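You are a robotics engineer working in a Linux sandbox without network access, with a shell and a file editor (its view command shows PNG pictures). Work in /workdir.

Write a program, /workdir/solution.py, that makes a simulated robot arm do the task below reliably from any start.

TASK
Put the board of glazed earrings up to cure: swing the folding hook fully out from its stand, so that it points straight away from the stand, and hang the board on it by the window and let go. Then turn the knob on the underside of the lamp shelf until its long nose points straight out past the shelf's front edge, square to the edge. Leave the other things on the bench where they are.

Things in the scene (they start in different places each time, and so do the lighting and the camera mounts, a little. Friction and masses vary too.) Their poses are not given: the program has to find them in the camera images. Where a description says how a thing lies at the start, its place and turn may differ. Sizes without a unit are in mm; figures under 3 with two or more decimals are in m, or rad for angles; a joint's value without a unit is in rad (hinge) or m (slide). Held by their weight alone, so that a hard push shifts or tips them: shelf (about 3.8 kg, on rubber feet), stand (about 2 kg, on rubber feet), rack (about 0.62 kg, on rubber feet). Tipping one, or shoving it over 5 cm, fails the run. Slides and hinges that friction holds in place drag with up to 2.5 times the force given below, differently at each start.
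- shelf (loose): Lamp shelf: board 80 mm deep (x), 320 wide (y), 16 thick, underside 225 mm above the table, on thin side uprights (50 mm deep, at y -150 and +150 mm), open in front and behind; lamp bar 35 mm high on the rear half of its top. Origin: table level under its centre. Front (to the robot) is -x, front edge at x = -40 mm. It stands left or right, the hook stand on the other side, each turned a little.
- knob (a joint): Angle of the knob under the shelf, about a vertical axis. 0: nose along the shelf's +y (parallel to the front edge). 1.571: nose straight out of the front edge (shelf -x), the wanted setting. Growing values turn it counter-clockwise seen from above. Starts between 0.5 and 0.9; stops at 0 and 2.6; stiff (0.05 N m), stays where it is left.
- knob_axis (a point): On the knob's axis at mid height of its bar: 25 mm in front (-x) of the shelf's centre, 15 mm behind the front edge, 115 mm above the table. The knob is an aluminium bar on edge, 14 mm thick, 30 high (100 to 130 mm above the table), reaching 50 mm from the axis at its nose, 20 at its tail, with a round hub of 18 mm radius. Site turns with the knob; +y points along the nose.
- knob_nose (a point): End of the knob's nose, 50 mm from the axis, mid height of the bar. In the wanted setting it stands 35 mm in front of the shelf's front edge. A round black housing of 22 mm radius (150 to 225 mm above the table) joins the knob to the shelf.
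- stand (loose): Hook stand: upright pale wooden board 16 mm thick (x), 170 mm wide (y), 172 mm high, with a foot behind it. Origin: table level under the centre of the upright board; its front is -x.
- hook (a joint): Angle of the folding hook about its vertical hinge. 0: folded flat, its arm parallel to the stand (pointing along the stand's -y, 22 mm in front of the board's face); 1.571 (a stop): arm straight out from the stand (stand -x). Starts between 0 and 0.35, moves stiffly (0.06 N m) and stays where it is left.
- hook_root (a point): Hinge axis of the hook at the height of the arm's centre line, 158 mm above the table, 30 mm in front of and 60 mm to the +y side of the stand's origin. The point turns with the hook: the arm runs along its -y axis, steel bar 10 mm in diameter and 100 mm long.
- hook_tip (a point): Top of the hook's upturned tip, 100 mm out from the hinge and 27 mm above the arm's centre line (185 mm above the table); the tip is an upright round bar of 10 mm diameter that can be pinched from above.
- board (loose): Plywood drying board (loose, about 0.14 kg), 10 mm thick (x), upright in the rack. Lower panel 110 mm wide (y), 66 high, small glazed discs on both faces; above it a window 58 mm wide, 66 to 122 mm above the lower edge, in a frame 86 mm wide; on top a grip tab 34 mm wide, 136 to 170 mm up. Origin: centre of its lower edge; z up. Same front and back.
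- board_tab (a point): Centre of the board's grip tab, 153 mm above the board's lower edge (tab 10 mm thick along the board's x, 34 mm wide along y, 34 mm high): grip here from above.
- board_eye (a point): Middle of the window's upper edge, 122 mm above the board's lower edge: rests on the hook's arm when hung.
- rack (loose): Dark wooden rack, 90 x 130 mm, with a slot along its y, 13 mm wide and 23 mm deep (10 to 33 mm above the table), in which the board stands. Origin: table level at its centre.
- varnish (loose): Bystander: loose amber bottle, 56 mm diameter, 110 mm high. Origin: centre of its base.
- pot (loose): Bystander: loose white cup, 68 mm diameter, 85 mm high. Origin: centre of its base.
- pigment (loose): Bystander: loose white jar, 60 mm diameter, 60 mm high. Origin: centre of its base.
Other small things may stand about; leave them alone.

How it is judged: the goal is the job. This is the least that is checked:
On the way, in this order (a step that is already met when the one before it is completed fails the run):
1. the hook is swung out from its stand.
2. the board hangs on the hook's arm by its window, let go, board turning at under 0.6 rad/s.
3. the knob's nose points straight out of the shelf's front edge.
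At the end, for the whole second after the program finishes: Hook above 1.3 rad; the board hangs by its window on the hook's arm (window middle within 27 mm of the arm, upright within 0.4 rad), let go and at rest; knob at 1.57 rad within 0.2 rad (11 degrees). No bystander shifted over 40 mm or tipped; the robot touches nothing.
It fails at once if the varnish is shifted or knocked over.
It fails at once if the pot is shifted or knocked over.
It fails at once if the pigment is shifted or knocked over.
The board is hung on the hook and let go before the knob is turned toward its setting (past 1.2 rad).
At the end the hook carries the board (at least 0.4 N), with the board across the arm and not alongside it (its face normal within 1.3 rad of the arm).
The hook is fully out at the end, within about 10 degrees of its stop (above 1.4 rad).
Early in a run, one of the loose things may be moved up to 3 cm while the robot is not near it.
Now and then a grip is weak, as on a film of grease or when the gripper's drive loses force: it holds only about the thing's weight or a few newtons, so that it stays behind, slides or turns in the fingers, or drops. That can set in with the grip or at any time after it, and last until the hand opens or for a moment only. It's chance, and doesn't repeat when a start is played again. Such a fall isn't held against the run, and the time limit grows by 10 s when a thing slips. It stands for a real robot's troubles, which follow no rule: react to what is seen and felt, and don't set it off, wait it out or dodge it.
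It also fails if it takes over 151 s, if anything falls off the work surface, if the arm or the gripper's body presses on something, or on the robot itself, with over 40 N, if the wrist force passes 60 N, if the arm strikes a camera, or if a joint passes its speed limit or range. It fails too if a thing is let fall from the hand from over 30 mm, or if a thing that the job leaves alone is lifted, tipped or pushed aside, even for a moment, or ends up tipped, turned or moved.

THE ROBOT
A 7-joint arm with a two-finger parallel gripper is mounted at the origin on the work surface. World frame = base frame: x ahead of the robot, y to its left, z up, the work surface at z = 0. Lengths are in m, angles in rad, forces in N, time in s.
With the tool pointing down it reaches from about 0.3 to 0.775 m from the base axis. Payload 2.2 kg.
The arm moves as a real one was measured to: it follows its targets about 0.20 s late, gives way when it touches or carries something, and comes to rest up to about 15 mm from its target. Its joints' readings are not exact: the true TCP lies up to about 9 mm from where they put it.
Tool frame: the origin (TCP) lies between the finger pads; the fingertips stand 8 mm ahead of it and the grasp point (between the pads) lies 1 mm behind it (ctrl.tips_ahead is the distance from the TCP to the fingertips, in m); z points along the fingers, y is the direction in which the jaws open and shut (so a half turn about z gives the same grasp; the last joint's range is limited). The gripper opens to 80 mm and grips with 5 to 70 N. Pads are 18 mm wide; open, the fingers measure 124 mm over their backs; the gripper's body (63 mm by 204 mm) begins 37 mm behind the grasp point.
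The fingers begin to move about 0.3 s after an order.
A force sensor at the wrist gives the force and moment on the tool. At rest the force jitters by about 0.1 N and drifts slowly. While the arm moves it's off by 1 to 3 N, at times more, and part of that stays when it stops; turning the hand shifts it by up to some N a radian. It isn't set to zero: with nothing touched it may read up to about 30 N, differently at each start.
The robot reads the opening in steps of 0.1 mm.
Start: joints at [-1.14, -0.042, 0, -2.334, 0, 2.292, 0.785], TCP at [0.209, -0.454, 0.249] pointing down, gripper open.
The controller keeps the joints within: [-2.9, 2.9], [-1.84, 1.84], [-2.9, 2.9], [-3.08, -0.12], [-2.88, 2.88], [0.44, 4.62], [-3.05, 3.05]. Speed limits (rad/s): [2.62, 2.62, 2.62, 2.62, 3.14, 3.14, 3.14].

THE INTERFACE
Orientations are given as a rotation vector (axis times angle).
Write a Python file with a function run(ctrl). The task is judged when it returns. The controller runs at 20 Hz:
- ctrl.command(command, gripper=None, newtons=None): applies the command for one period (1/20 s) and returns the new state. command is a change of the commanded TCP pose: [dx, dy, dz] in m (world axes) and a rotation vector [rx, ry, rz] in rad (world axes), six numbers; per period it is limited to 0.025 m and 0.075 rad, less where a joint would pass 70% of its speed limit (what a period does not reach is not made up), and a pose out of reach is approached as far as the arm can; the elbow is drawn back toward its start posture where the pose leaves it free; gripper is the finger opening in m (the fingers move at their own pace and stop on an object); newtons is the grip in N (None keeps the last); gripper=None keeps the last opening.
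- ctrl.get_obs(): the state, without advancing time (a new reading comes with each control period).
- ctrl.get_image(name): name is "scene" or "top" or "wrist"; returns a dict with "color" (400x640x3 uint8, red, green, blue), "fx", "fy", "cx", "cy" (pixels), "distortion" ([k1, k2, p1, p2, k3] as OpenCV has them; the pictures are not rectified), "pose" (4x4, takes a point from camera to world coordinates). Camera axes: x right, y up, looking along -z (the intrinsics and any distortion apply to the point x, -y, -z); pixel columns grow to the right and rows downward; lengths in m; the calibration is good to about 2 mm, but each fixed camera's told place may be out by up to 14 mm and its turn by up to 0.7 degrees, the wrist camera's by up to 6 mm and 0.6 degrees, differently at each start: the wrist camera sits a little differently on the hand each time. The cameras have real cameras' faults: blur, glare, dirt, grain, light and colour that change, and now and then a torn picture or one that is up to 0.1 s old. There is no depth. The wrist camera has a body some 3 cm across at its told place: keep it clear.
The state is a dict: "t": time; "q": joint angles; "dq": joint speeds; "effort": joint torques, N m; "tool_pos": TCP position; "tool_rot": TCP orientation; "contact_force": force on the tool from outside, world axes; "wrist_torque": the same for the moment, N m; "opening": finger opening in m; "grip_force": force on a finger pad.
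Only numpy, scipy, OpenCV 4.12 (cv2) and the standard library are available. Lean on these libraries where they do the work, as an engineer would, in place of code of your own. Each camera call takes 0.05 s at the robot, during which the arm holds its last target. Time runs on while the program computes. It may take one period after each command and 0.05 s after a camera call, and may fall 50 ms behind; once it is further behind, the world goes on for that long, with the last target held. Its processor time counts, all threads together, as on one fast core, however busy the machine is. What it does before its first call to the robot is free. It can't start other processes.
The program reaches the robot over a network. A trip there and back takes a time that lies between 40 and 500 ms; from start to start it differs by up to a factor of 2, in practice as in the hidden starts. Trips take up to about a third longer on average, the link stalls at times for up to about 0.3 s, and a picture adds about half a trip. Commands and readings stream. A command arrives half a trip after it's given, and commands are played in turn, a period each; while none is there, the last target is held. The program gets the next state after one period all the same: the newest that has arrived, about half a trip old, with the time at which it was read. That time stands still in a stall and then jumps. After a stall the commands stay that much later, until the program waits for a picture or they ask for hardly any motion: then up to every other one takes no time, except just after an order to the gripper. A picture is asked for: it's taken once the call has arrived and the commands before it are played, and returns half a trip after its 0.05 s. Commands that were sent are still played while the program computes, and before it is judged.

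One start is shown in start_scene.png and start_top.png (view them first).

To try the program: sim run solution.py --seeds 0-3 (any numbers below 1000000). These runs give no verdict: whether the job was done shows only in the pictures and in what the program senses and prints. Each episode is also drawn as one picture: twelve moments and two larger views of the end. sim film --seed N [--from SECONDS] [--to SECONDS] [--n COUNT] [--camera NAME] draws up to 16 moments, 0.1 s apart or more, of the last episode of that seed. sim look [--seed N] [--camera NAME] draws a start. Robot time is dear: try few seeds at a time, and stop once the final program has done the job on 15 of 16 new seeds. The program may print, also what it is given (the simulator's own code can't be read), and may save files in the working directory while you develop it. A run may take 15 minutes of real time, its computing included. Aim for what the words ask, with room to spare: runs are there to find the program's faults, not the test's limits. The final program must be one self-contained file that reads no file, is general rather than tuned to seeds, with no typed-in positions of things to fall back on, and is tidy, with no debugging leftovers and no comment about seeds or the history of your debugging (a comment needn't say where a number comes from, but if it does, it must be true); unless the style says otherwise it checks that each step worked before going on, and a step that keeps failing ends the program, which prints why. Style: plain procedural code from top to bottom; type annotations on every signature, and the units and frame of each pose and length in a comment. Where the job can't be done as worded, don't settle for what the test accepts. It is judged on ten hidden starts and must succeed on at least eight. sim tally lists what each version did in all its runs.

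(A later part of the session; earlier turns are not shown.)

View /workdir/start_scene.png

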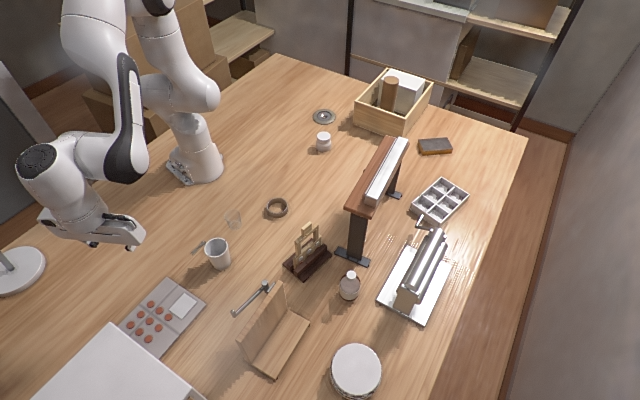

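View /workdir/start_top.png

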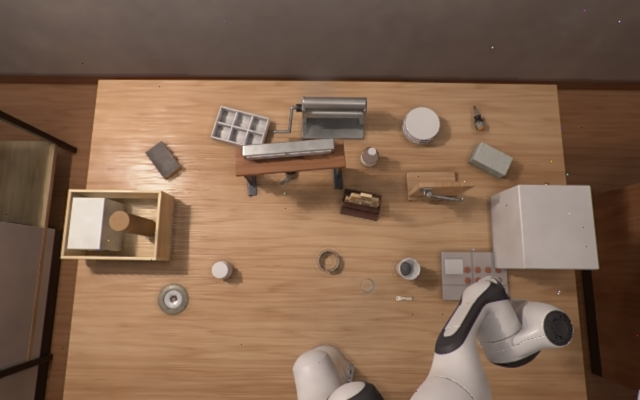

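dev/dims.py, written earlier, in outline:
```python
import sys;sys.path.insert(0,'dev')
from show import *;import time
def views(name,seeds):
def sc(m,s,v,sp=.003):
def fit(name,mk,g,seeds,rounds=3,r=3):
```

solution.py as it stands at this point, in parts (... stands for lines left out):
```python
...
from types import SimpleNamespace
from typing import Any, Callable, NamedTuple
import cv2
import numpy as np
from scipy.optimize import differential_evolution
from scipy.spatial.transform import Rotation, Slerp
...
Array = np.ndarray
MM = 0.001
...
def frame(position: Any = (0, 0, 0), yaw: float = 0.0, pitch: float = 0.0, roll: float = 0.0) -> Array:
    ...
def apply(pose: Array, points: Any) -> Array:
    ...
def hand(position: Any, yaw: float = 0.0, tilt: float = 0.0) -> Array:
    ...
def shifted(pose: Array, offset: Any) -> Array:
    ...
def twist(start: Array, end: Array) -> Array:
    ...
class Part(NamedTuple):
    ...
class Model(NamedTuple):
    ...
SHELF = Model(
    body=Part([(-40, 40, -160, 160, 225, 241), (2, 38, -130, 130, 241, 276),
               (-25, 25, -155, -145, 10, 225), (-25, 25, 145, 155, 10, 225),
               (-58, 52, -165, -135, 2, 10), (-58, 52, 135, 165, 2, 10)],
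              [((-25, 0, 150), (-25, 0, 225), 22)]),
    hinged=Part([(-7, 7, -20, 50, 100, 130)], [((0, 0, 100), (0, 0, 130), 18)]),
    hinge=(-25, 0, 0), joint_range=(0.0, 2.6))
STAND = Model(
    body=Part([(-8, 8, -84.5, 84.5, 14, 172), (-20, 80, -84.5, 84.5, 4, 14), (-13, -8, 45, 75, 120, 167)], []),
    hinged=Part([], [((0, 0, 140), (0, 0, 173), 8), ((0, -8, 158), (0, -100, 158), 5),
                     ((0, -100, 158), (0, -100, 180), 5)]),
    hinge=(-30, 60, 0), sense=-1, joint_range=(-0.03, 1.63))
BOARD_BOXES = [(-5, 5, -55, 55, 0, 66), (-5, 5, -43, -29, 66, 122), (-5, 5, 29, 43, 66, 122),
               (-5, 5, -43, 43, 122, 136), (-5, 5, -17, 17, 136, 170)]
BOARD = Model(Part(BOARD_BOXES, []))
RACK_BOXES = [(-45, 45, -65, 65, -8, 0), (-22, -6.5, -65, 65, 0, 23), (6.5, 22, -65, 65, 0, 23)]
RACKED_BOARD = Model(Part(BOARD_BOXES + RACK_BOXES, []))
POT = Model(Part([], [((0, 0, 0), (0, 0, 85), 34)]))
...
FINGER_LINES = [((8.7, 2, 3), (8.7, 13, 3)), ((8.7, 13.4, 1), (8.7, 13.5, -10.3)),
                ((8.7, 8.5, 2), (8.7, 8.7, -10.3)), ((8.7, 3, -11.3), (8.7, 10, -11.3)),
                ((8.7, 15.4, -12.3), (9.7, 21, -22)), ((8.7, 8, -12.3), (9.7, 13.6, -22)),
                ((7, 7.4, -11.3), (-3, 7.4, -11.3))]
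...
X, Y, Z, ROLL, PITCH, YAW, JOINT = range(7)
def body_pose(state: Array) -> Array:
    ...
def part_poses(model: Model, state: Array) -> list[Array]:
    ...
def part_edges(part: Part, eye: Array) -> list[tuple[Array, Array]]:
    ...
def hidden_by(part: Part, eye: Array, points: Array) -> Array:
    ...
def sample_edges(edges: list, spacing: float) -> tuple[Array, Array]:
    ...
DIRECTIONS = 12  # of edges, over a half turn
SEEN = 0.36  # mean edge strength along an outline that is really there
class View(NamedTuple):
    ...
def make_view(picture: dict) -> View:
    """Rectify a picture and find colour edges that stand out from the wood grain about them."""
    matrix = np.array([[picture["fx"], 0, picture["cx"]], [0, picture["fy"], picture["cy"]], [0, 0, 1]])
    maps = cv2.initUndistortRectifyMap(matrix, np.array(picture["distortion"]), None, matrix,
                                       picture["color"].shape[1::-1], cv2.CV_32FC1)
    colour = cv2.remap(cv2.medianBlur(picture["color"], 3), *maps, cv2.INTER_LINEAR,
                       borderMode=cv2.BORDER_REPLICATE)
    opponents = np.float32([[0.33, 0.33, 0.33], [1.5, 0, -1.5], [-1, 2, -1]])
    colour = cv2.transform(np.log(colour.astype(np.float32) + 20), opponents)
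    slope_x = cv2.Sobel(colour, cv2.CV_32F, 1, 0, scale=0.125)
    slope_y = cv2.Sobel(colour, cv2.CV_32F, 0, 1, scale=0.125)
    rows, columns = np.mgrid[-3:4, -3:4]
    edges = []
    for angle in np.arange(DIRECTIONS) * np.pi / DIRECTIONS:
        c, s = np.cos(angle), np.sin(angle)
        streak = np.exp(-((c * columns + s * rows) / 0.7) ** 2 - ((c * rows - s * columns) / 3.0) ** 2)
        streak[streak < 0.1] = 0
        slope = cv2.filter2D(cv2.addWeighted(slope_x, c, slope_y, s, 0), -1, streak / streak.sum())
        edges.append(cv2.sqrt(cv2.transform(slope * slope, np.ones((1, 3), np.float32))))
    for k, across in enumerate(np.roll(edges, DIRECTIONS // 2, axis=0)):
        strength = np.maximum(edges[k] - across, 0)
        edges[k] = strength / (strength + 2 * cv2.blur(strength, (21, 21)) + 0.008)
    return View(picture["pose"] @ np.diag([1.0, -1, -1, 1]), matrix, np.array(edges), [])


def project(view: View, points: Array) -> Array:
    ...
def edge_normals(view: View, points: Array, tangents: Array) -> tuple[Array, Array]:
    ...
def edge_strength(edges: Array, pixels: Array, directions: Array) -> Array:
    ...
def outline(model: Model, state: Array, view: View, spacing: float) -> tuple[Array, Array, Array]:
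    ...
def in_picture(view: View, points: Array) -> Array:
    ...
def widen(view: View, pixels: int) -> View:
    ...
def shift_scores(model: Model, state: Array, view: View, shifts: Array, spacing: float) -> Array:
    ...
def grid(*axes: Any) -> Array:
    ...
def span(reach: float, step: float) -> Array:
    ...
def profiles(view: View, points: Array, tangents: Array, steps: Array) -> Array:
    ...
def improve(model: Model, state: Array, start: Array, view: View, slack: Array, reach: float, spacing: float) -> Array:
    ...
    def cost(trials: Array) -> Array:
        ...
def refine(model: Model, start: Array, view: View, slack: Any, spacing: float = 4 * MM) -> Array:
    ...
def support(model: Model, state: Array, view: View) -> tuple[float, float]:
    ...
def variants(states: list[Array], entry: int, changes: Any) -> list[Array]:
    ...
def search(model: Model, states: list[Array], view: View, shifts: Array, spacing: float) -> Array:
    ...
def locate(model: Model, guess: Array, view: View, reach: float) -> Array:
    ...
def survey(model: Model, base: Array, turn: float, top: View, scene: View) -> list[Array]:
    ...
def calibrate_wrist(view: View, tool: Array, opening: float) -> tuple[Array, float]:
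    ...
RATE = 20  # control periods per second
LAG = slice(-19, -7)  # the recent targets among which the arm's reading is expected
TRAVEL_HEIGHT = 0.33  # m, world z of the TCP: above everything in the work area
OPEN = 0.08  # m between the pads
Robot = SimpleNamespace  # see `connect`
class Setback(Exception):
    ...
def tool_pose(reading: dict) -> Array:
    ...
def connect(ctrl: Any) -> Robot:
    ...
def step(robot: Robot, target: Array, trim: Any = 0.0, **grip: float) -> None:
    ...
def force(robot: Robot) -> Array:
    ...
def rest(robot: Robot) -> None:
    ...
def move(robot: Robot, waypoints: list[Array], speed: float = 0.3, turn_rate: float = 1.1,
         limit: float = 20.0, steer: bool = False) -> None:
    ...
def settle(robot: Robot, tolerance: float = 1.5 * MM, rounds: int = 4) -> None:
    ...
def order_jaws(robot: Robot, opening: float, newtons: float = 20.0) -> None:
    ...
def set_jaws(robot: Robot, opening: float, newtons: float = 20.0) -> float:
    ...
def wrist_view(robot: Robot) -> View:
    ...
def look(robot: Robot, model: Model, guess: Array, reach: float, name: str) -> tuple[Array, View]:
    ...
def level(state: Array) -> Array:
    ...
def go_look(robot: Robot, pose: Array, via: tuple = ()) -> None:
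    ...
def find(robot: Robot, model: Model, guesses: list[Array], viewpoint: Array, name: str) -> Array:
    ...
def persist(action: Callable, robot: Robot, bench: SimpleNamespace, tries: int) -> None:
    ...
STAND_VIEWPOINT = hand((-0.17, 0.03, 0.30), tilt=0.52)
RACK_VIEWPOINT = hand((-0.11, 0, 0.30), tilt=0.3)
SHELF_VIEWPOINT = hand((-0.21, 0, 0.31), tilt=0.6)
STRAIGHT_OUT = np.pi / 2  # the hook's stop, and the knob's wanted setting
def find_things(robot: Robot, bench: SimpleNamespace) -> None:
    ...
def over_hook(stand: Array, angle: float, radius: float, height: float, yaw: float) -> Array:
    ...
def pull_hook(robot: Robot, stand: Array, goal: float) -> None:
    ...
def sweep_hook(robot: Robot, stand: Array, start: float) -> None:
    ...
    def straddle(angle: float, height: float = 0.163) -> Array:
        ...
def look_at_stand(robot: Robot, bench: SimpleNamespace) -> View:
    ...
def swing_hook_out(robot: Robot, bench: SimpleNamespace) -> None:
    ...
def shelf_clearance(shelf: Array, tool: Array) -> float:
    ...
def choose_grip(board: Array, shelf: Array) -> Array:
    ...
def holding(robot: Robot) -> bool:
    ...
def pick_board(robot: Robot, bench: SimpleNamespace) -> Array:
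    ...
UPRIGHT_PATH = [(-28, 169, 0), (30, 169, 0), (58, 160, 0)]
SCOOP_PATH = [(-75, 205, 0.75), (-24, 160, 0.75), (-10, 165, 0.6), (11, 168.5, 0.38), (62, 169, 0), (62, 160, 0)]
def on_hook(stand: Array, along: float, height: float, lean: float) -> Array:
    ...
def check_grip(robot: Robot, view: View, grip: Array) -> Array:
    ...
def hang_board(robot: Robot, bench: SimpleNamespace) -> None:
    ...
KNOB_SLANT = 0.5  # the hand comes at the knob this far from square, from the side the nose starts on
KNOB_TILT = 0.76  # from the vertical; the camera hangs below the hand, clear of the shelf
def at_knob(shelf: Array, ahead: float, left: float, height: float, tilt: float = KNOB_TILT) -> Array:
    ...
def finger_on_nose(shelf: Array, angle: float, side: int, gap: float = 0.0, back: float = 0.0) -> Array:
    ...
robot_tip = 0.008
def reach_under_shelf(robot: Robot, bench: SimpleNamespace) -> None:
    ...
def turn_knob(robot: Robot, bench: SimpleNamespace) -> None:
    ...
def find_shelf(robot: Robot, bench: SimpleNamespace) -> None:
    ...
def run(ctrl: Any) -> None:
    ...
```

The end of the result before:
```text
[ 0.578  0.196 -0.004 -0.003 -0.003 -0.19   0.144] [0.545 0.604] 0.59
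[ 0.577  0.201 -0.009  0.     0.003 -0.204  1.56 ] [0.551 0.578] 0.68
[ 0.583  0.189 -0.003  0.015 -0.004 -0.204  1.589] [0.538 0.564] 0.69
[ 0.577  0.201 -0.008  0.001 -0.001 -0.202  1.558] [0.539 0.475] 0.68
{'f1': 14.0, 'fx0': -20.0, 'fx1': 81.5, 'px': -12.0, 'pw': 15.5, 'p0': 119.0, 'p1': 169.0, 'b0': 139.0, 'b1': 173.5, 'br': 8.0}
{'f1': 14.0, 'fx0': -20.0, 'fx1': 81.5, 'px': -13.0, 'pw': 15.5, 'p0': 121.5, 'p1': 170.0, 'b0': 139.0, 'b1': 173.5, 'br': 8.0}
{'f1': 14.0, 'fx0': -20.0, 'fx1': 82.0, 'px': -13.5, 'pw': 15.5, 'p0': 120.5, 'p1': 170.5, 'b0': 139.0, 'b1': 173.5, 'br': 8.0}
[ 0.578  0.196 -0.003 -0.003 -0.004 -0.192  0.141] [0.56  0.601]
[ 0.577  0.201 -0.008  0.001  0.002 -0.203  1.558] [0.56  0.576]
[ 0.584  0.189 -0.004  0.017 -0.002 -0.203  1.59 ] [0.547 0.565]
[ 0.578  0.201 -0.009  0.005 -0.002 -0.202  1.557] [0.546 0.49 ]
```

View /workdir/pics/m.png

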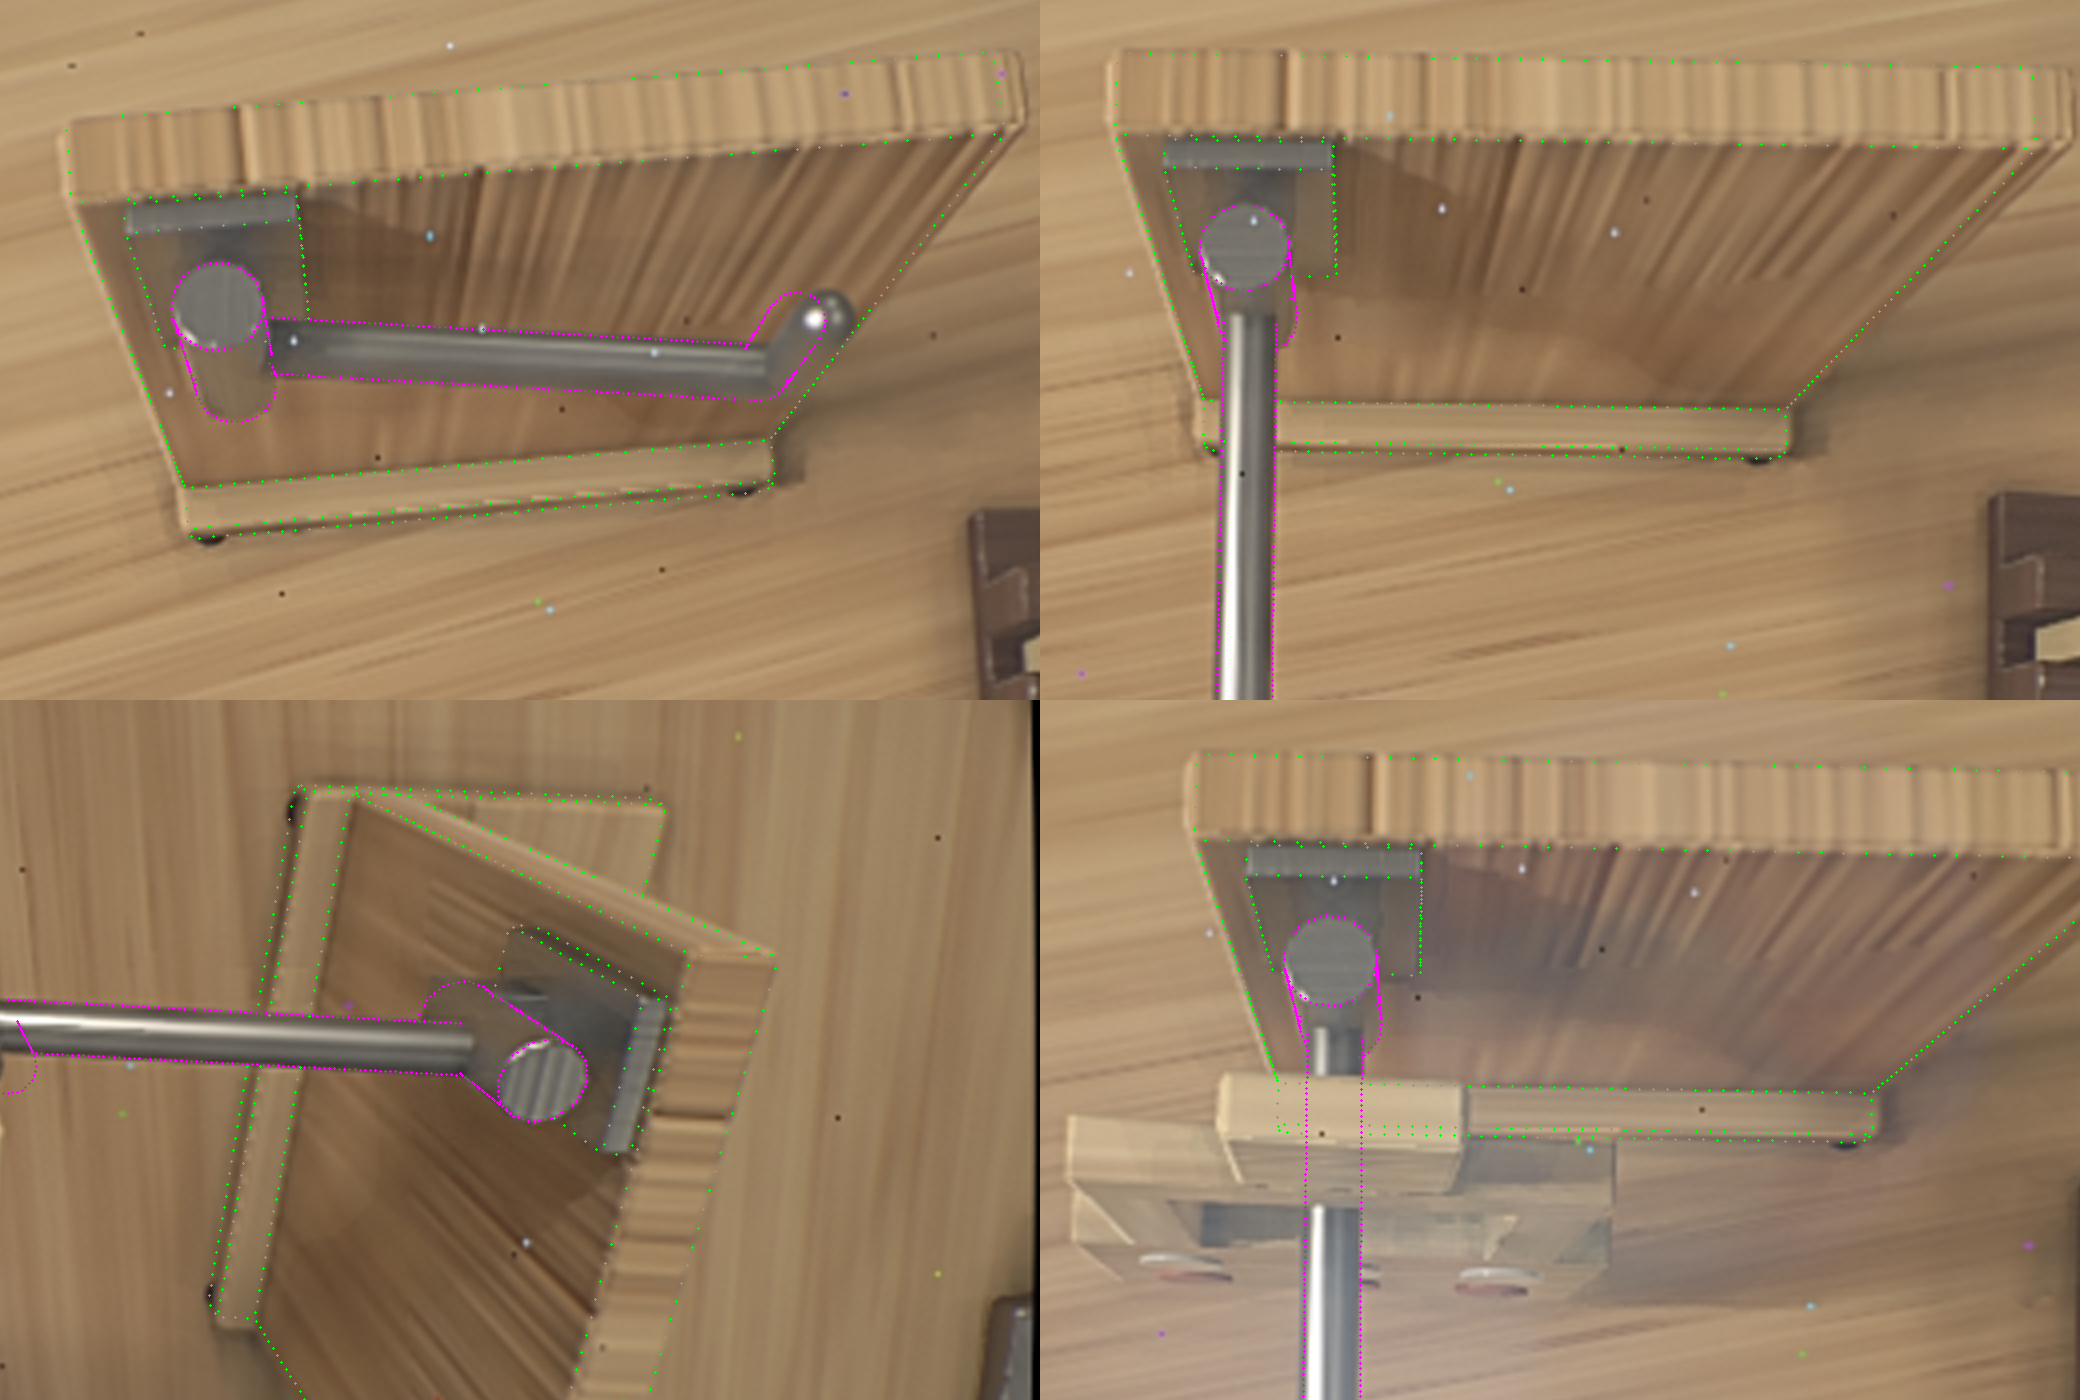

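```bash
cd /workdir; cat > dev/t6.py <<'E'
import sys;sys.path.insert(0,'dev')
from dims import *
V=views('STAND',[2]);ims=[]
for (v,s,pic),(x,y) in zip(V[:2],((220,10),(240,40))):
    s=locate(STAND,s,v,.02);h=apply(body_pose(s),(-.03,.06,.16));ray=v.pose[:3,3]-h;ray/=ray[2]
    for dz in range(-3,19,3):
        s0=s.copy();s0[:3]+=ray*dz*MM;r=refine(STAND,s0,v,[.003,.003,0,.015,.015,.03,.05]);print(r,np.array(support(STAND,r,v)))
        if dz==(6 if x==220 else 12): ims.append(draw(pic,[(STAND,r,v)],4)[y*4:y*4+800,x*4:x*4+1040])
    ims.append(cv2.resize(np.dstack([(v.edges.max(0)*255).astype('uint8')]*3),None,fx=4,fy=4)[y*4:y*4+800,x*4:x*4+1040])
mont(ims,'pics/m.png')
E
python3 dev/t6.py
```

View /workdir/pics/m.png

```text
[ 0.577  0.197  0.001  0.001 -0.008 -0.19   0.138] [0.566 0.612]
[ 0.576  0.197  0.004  0.002 -0.01  -0.188  0.142] [0.563 0.642]
[ 0.576  0.199  0.007  0.012 -0.014 -0.183  0.137] [0.539 0.643]
[ 0.574  0.196  0.01  -0.005 -0.017 -0.198  0.128] [0.516 0.655]
[ 0.573  0.196  0.013 -0.006 -0.022 -0.2    0.122] [0.513 0.64 ]
[ 0.572  0.195  0.016 -0.007 -0.023 -0.2    0.126] [0.502 0.584]
[ 0.571  0.195  0.019 -0.007 -0.027 -0.202  0.12 ] [0.495 0.562]
[ 0.57   0.196  0.022 -0.002 -0.031 -0.201  0.116] [0.472 0.527]
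[ 0.579  0.201 -0.014  0.002  0.009 -0.203  1.555] [0.535 0.601]
[ 0.578  0.201 -0.011  0.001  0.008 -0.21   1.55 ] [0.559 0.597]
[ 0.577  0.201 -0.008  0.004  0.004 -0.204  1.558] [0.556 0.574]
[ 0.576  0.201 -0.005  0.002  0.001 -0.211  1.549] [0.554 0.57 ]
[ 0.576  0.202 -0.002  0.007 -0.006 -0.208  1.556] [0.557 0.558]
[ 0.575  0.202  0.001  0.005 -0.006 -0.21   1.555] [0.556 0.557]
[ 0.574  0.203  0.004  0.016 -0.009 -0.196  1.57 ] [0.523 0.597]
[ 0.573  0.201  0.007  0.002 -0.014 -0.212  1.554] [0.505 0.634]
```

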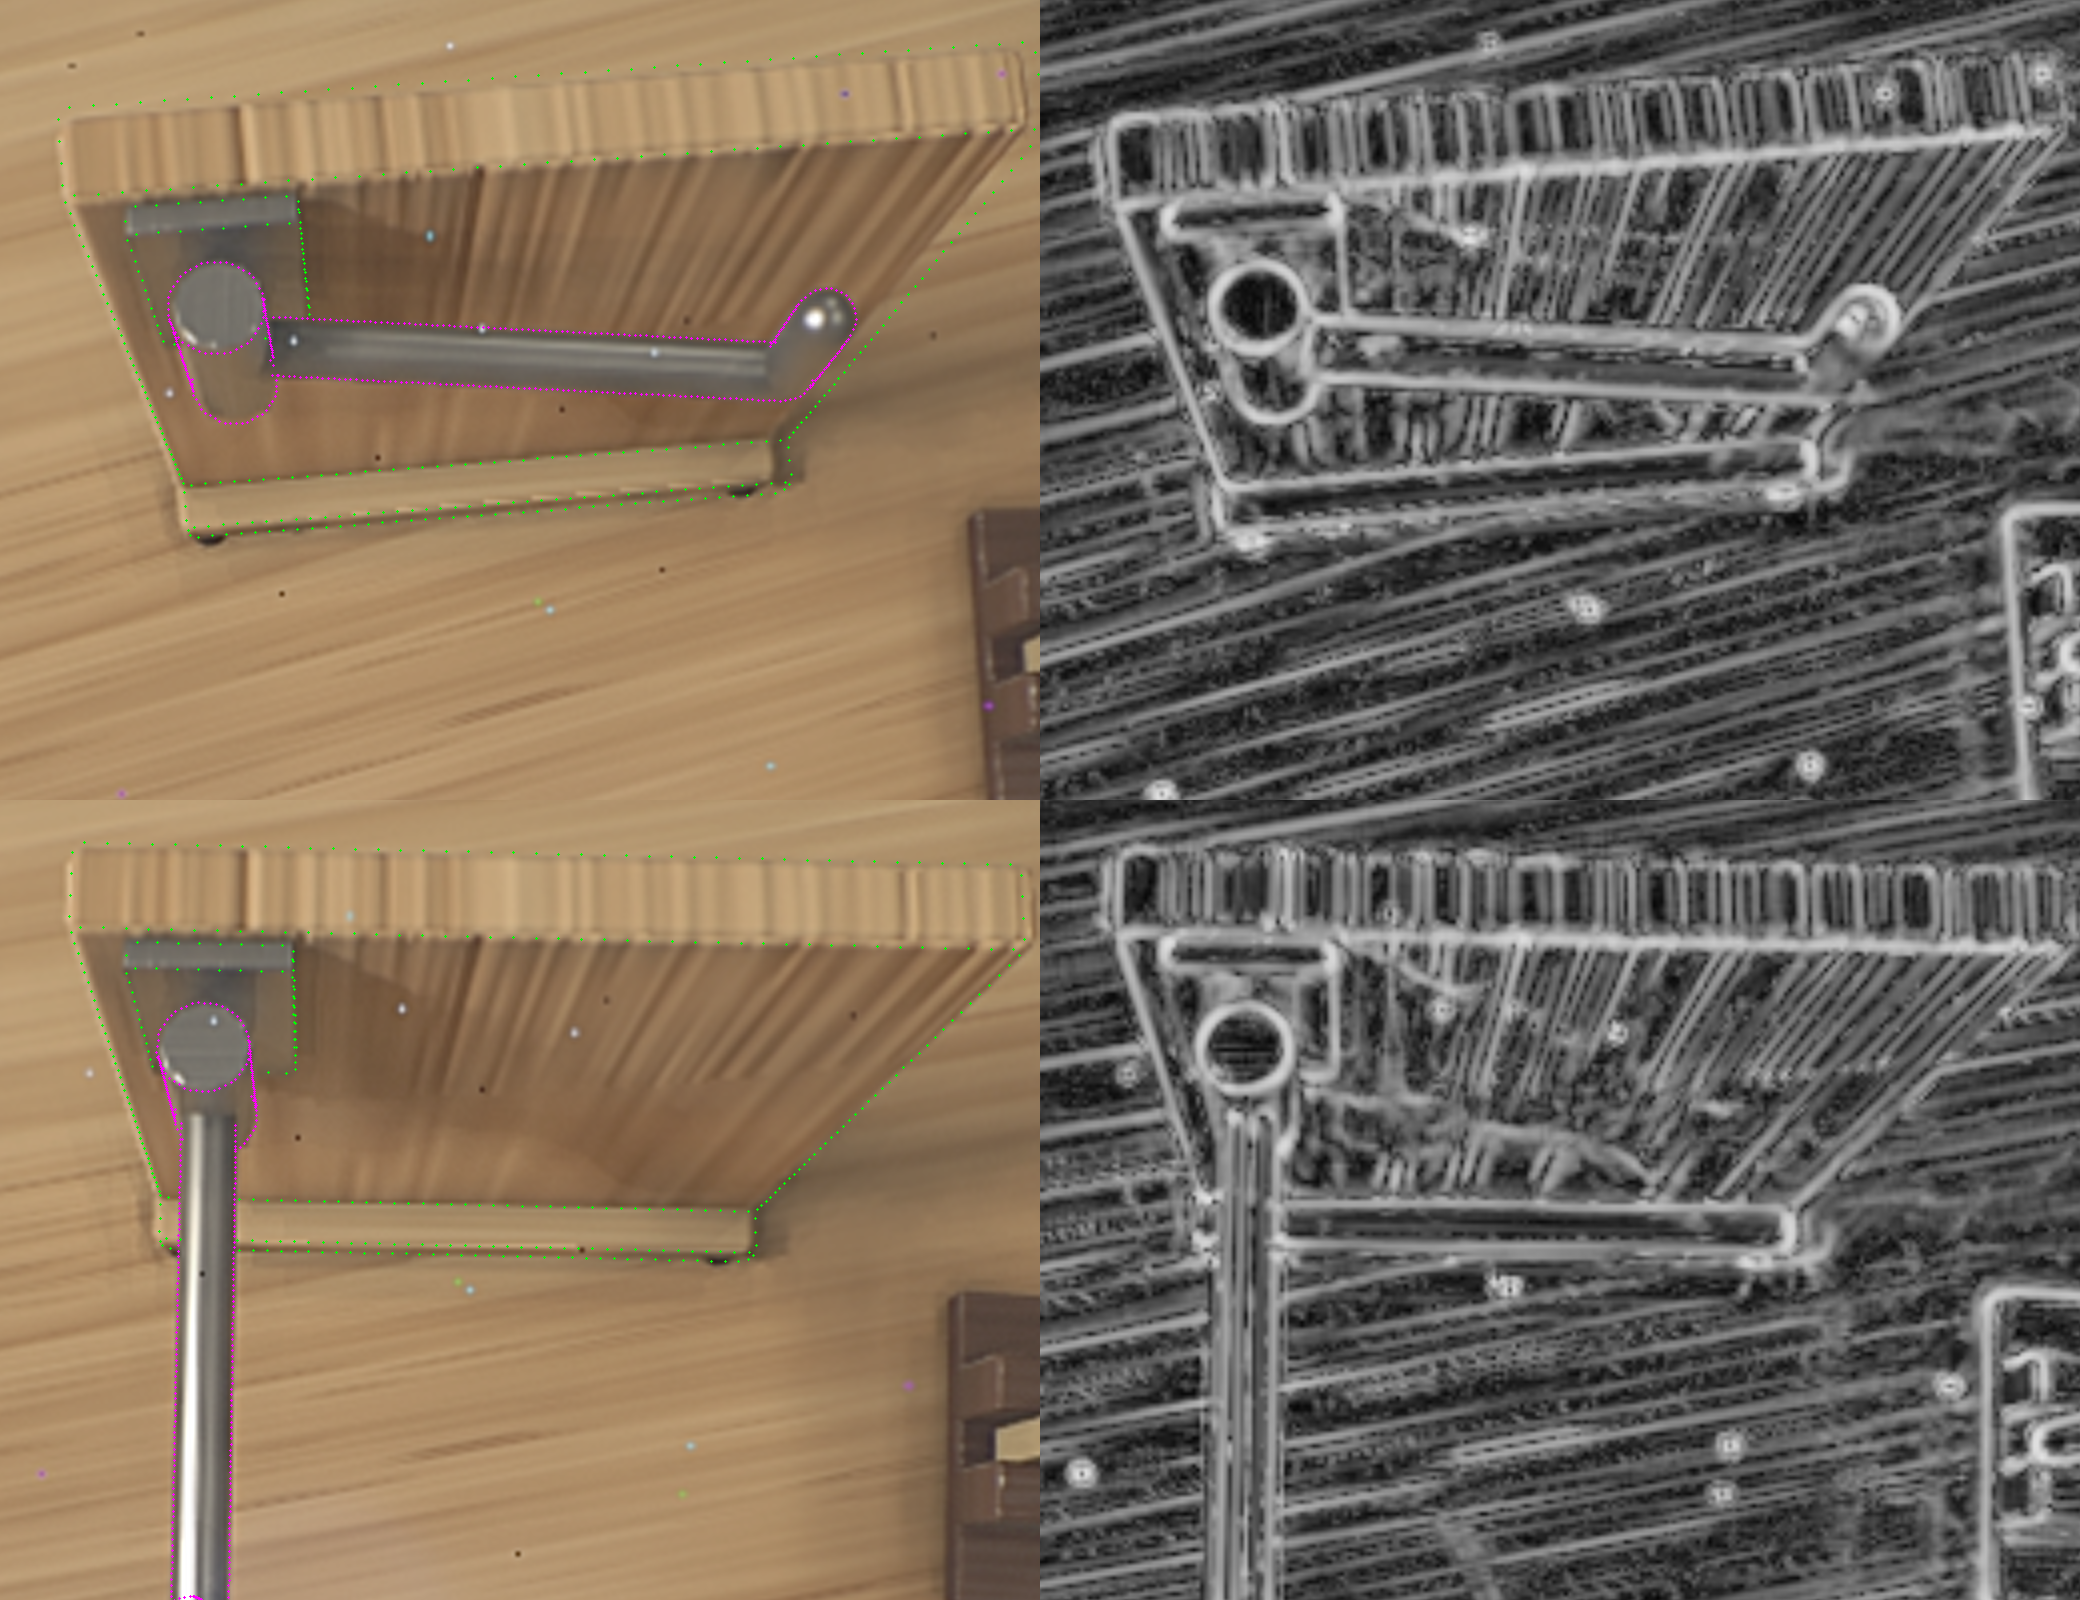

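```bash
cd /workdir; sed -i 's/edges\[k\] = strength \/ (strength + 2 \* cv2.blur(strength, (21, 21)) + 0.008)/edges[k] = strength \/ (strength + cv2.blur(strength, (21, 21)) + 0.025)/; s/\[\[0.33, 0.33, 0.33\], \[1.5, 0, -1.5\], \[-1, 2, -1\]\]/[[0.33, 0.33, 0.33], [2, 0, -2], [-1, 2, -1]]/' solution.py
cat > dev/t6.py <<'E'
import sys;sys.path.insert(0,'dev')
from dims import *
V=views('STAND',[2]);ims=[]
def mk(g):
    m=stand(g);return m._replace(hinged=Part([],m.hinged.rods[:1]+[((0,-8,158),(0,-g['L'],158),g['r']),((0,-g['L'],158),(0,-g['L2'],g['T']),g['r'])]))
g=dict(T=182,L2=101,L=100,r=5,f1=14,fx0=-20,fx1=80,px=-13,pw=15,p0=120,p1=167,b0=140,b1=173,br=7.5)
St=[]
for (v,s,pic) in V:
    h=apply(body_pose(s),(-.03,.06,.16));ray=v.pose[:3,3]-h;ray/=ray[2];s0=s.copy();s0[:3]+=ray*(.003-s[2]);St.append(refine(mk(g),s0,v,[.003,.003,0,.015,.015,.03,.05]))
for it in range(4):
    for k in g:
        c=g[k]+np.arange(-2,2.1,.5)*(.3 if k=='r' else 1);v=[sum(sc(mk({**g,k:x}),s,v[0]) for s,v in zip(St,V)) for x in c]
        g[k]=float(c[np.convolve(np.pad(v,1,'edge'),[.25,.5,.25],'valid').argmax()])
    m=mk(g);St=[refine(m,s,v[0],[.003,.003,0,.015,.015,.04,.1]) for s,v in zip(St,V)];print(g)
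for s,v in zip(St,V):r=locate(m,s*[1,1,0,0,0,1,1],v[0],.02);print(s,np.array(support(m,s,v[0])),r,np.array(support(m,r,v[0])))
mont([draw(v[2],[(m,s,v[0])],4)[y*4:y*4+800,x*4:x*4+1040] for s,v,(x,y) in zip(St,V,((220,10),(240,70),(350,110),(220,100)))],'pics/m.png')
E
python3 dev/t6.py
```

View /workdir/pics/m.png

```text
{'T': 184.0, 'L2': 102.0, 'L': 100.5, 'r': 4.85, 'f1': 13.5, 'fx0': -20.0, 'fx1': 80.5, 'px': -12.5, 'pw': 15.0, 'p0': 120.0, 'p1': 168.0, 'b0': 138.0, 'b1': 174.5, 'br': 7.5}
{'T': 182.5, 'L2': 102.0, 'L': 101.0, 'r': 4.85, 'f1': 12.5, 'fx0': -20.0, 'fx1': 80.5, 'px': -12.5, 'pw': 15.0, 'p0': 120.5, 'p1': 168.5, 'b0': 138.0, 'b1': 174.5, 'br': 7.5}
{'T': 182.0, 'L2': 102.0, 'L': 101.0, 'r': 5.0, 'f1': 11.5, 'fx0': -20.0, 'fx1': 81.0, 'px': -13.0, 'pw': 15.0, 'p0': 121.0, 'p1': 169.5, 'b0': 138.0, 'b1': 175.0, 'br': 7.5}
{'T': 182.5, 'L2': 102.0, 'L': 101.0, 'r': 5.0, 'f1': 11.0, 'fx0': -20.0, 'fx1': 81.0, 'px': -13.0, 'pw': 15.0, 'p0': 120.0, 'p1': 169.5, 'b0': 138.5, 'b1': 175.0, 'br': 7.5}
[ 0.578  0.197  0.003  0.001 -0.021 -0.187  0.136] [0.608 0.705] [ 0.578  0.196  0.001 -0.001 -0.016 -0.188  0.139] [0.606 0.704]
[ 0.575  0.201  0.003  0.006 -0.017 -0.204  1.563] [0.591 0.711] [ 0.576  0.201  0.002  0.006 -0.016 -0.201  1.568] [0.592 0.713]
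[ 0.582  0.19   0.003  0.008 -0.024 -0.209  1.569] [0.584 0.621] [ 0.582  0.19   0.005  0.005 -0.022 -0.207  1.573] [0.585 0.621]
[ 0.576  0.202  0.003  0.012 -0.018 -0.203  1.565] [0.543 0.612] [ 0.576  0.201  0.001  0.007 -0.015 -0.203  1.564] [0.547 0.611]
```

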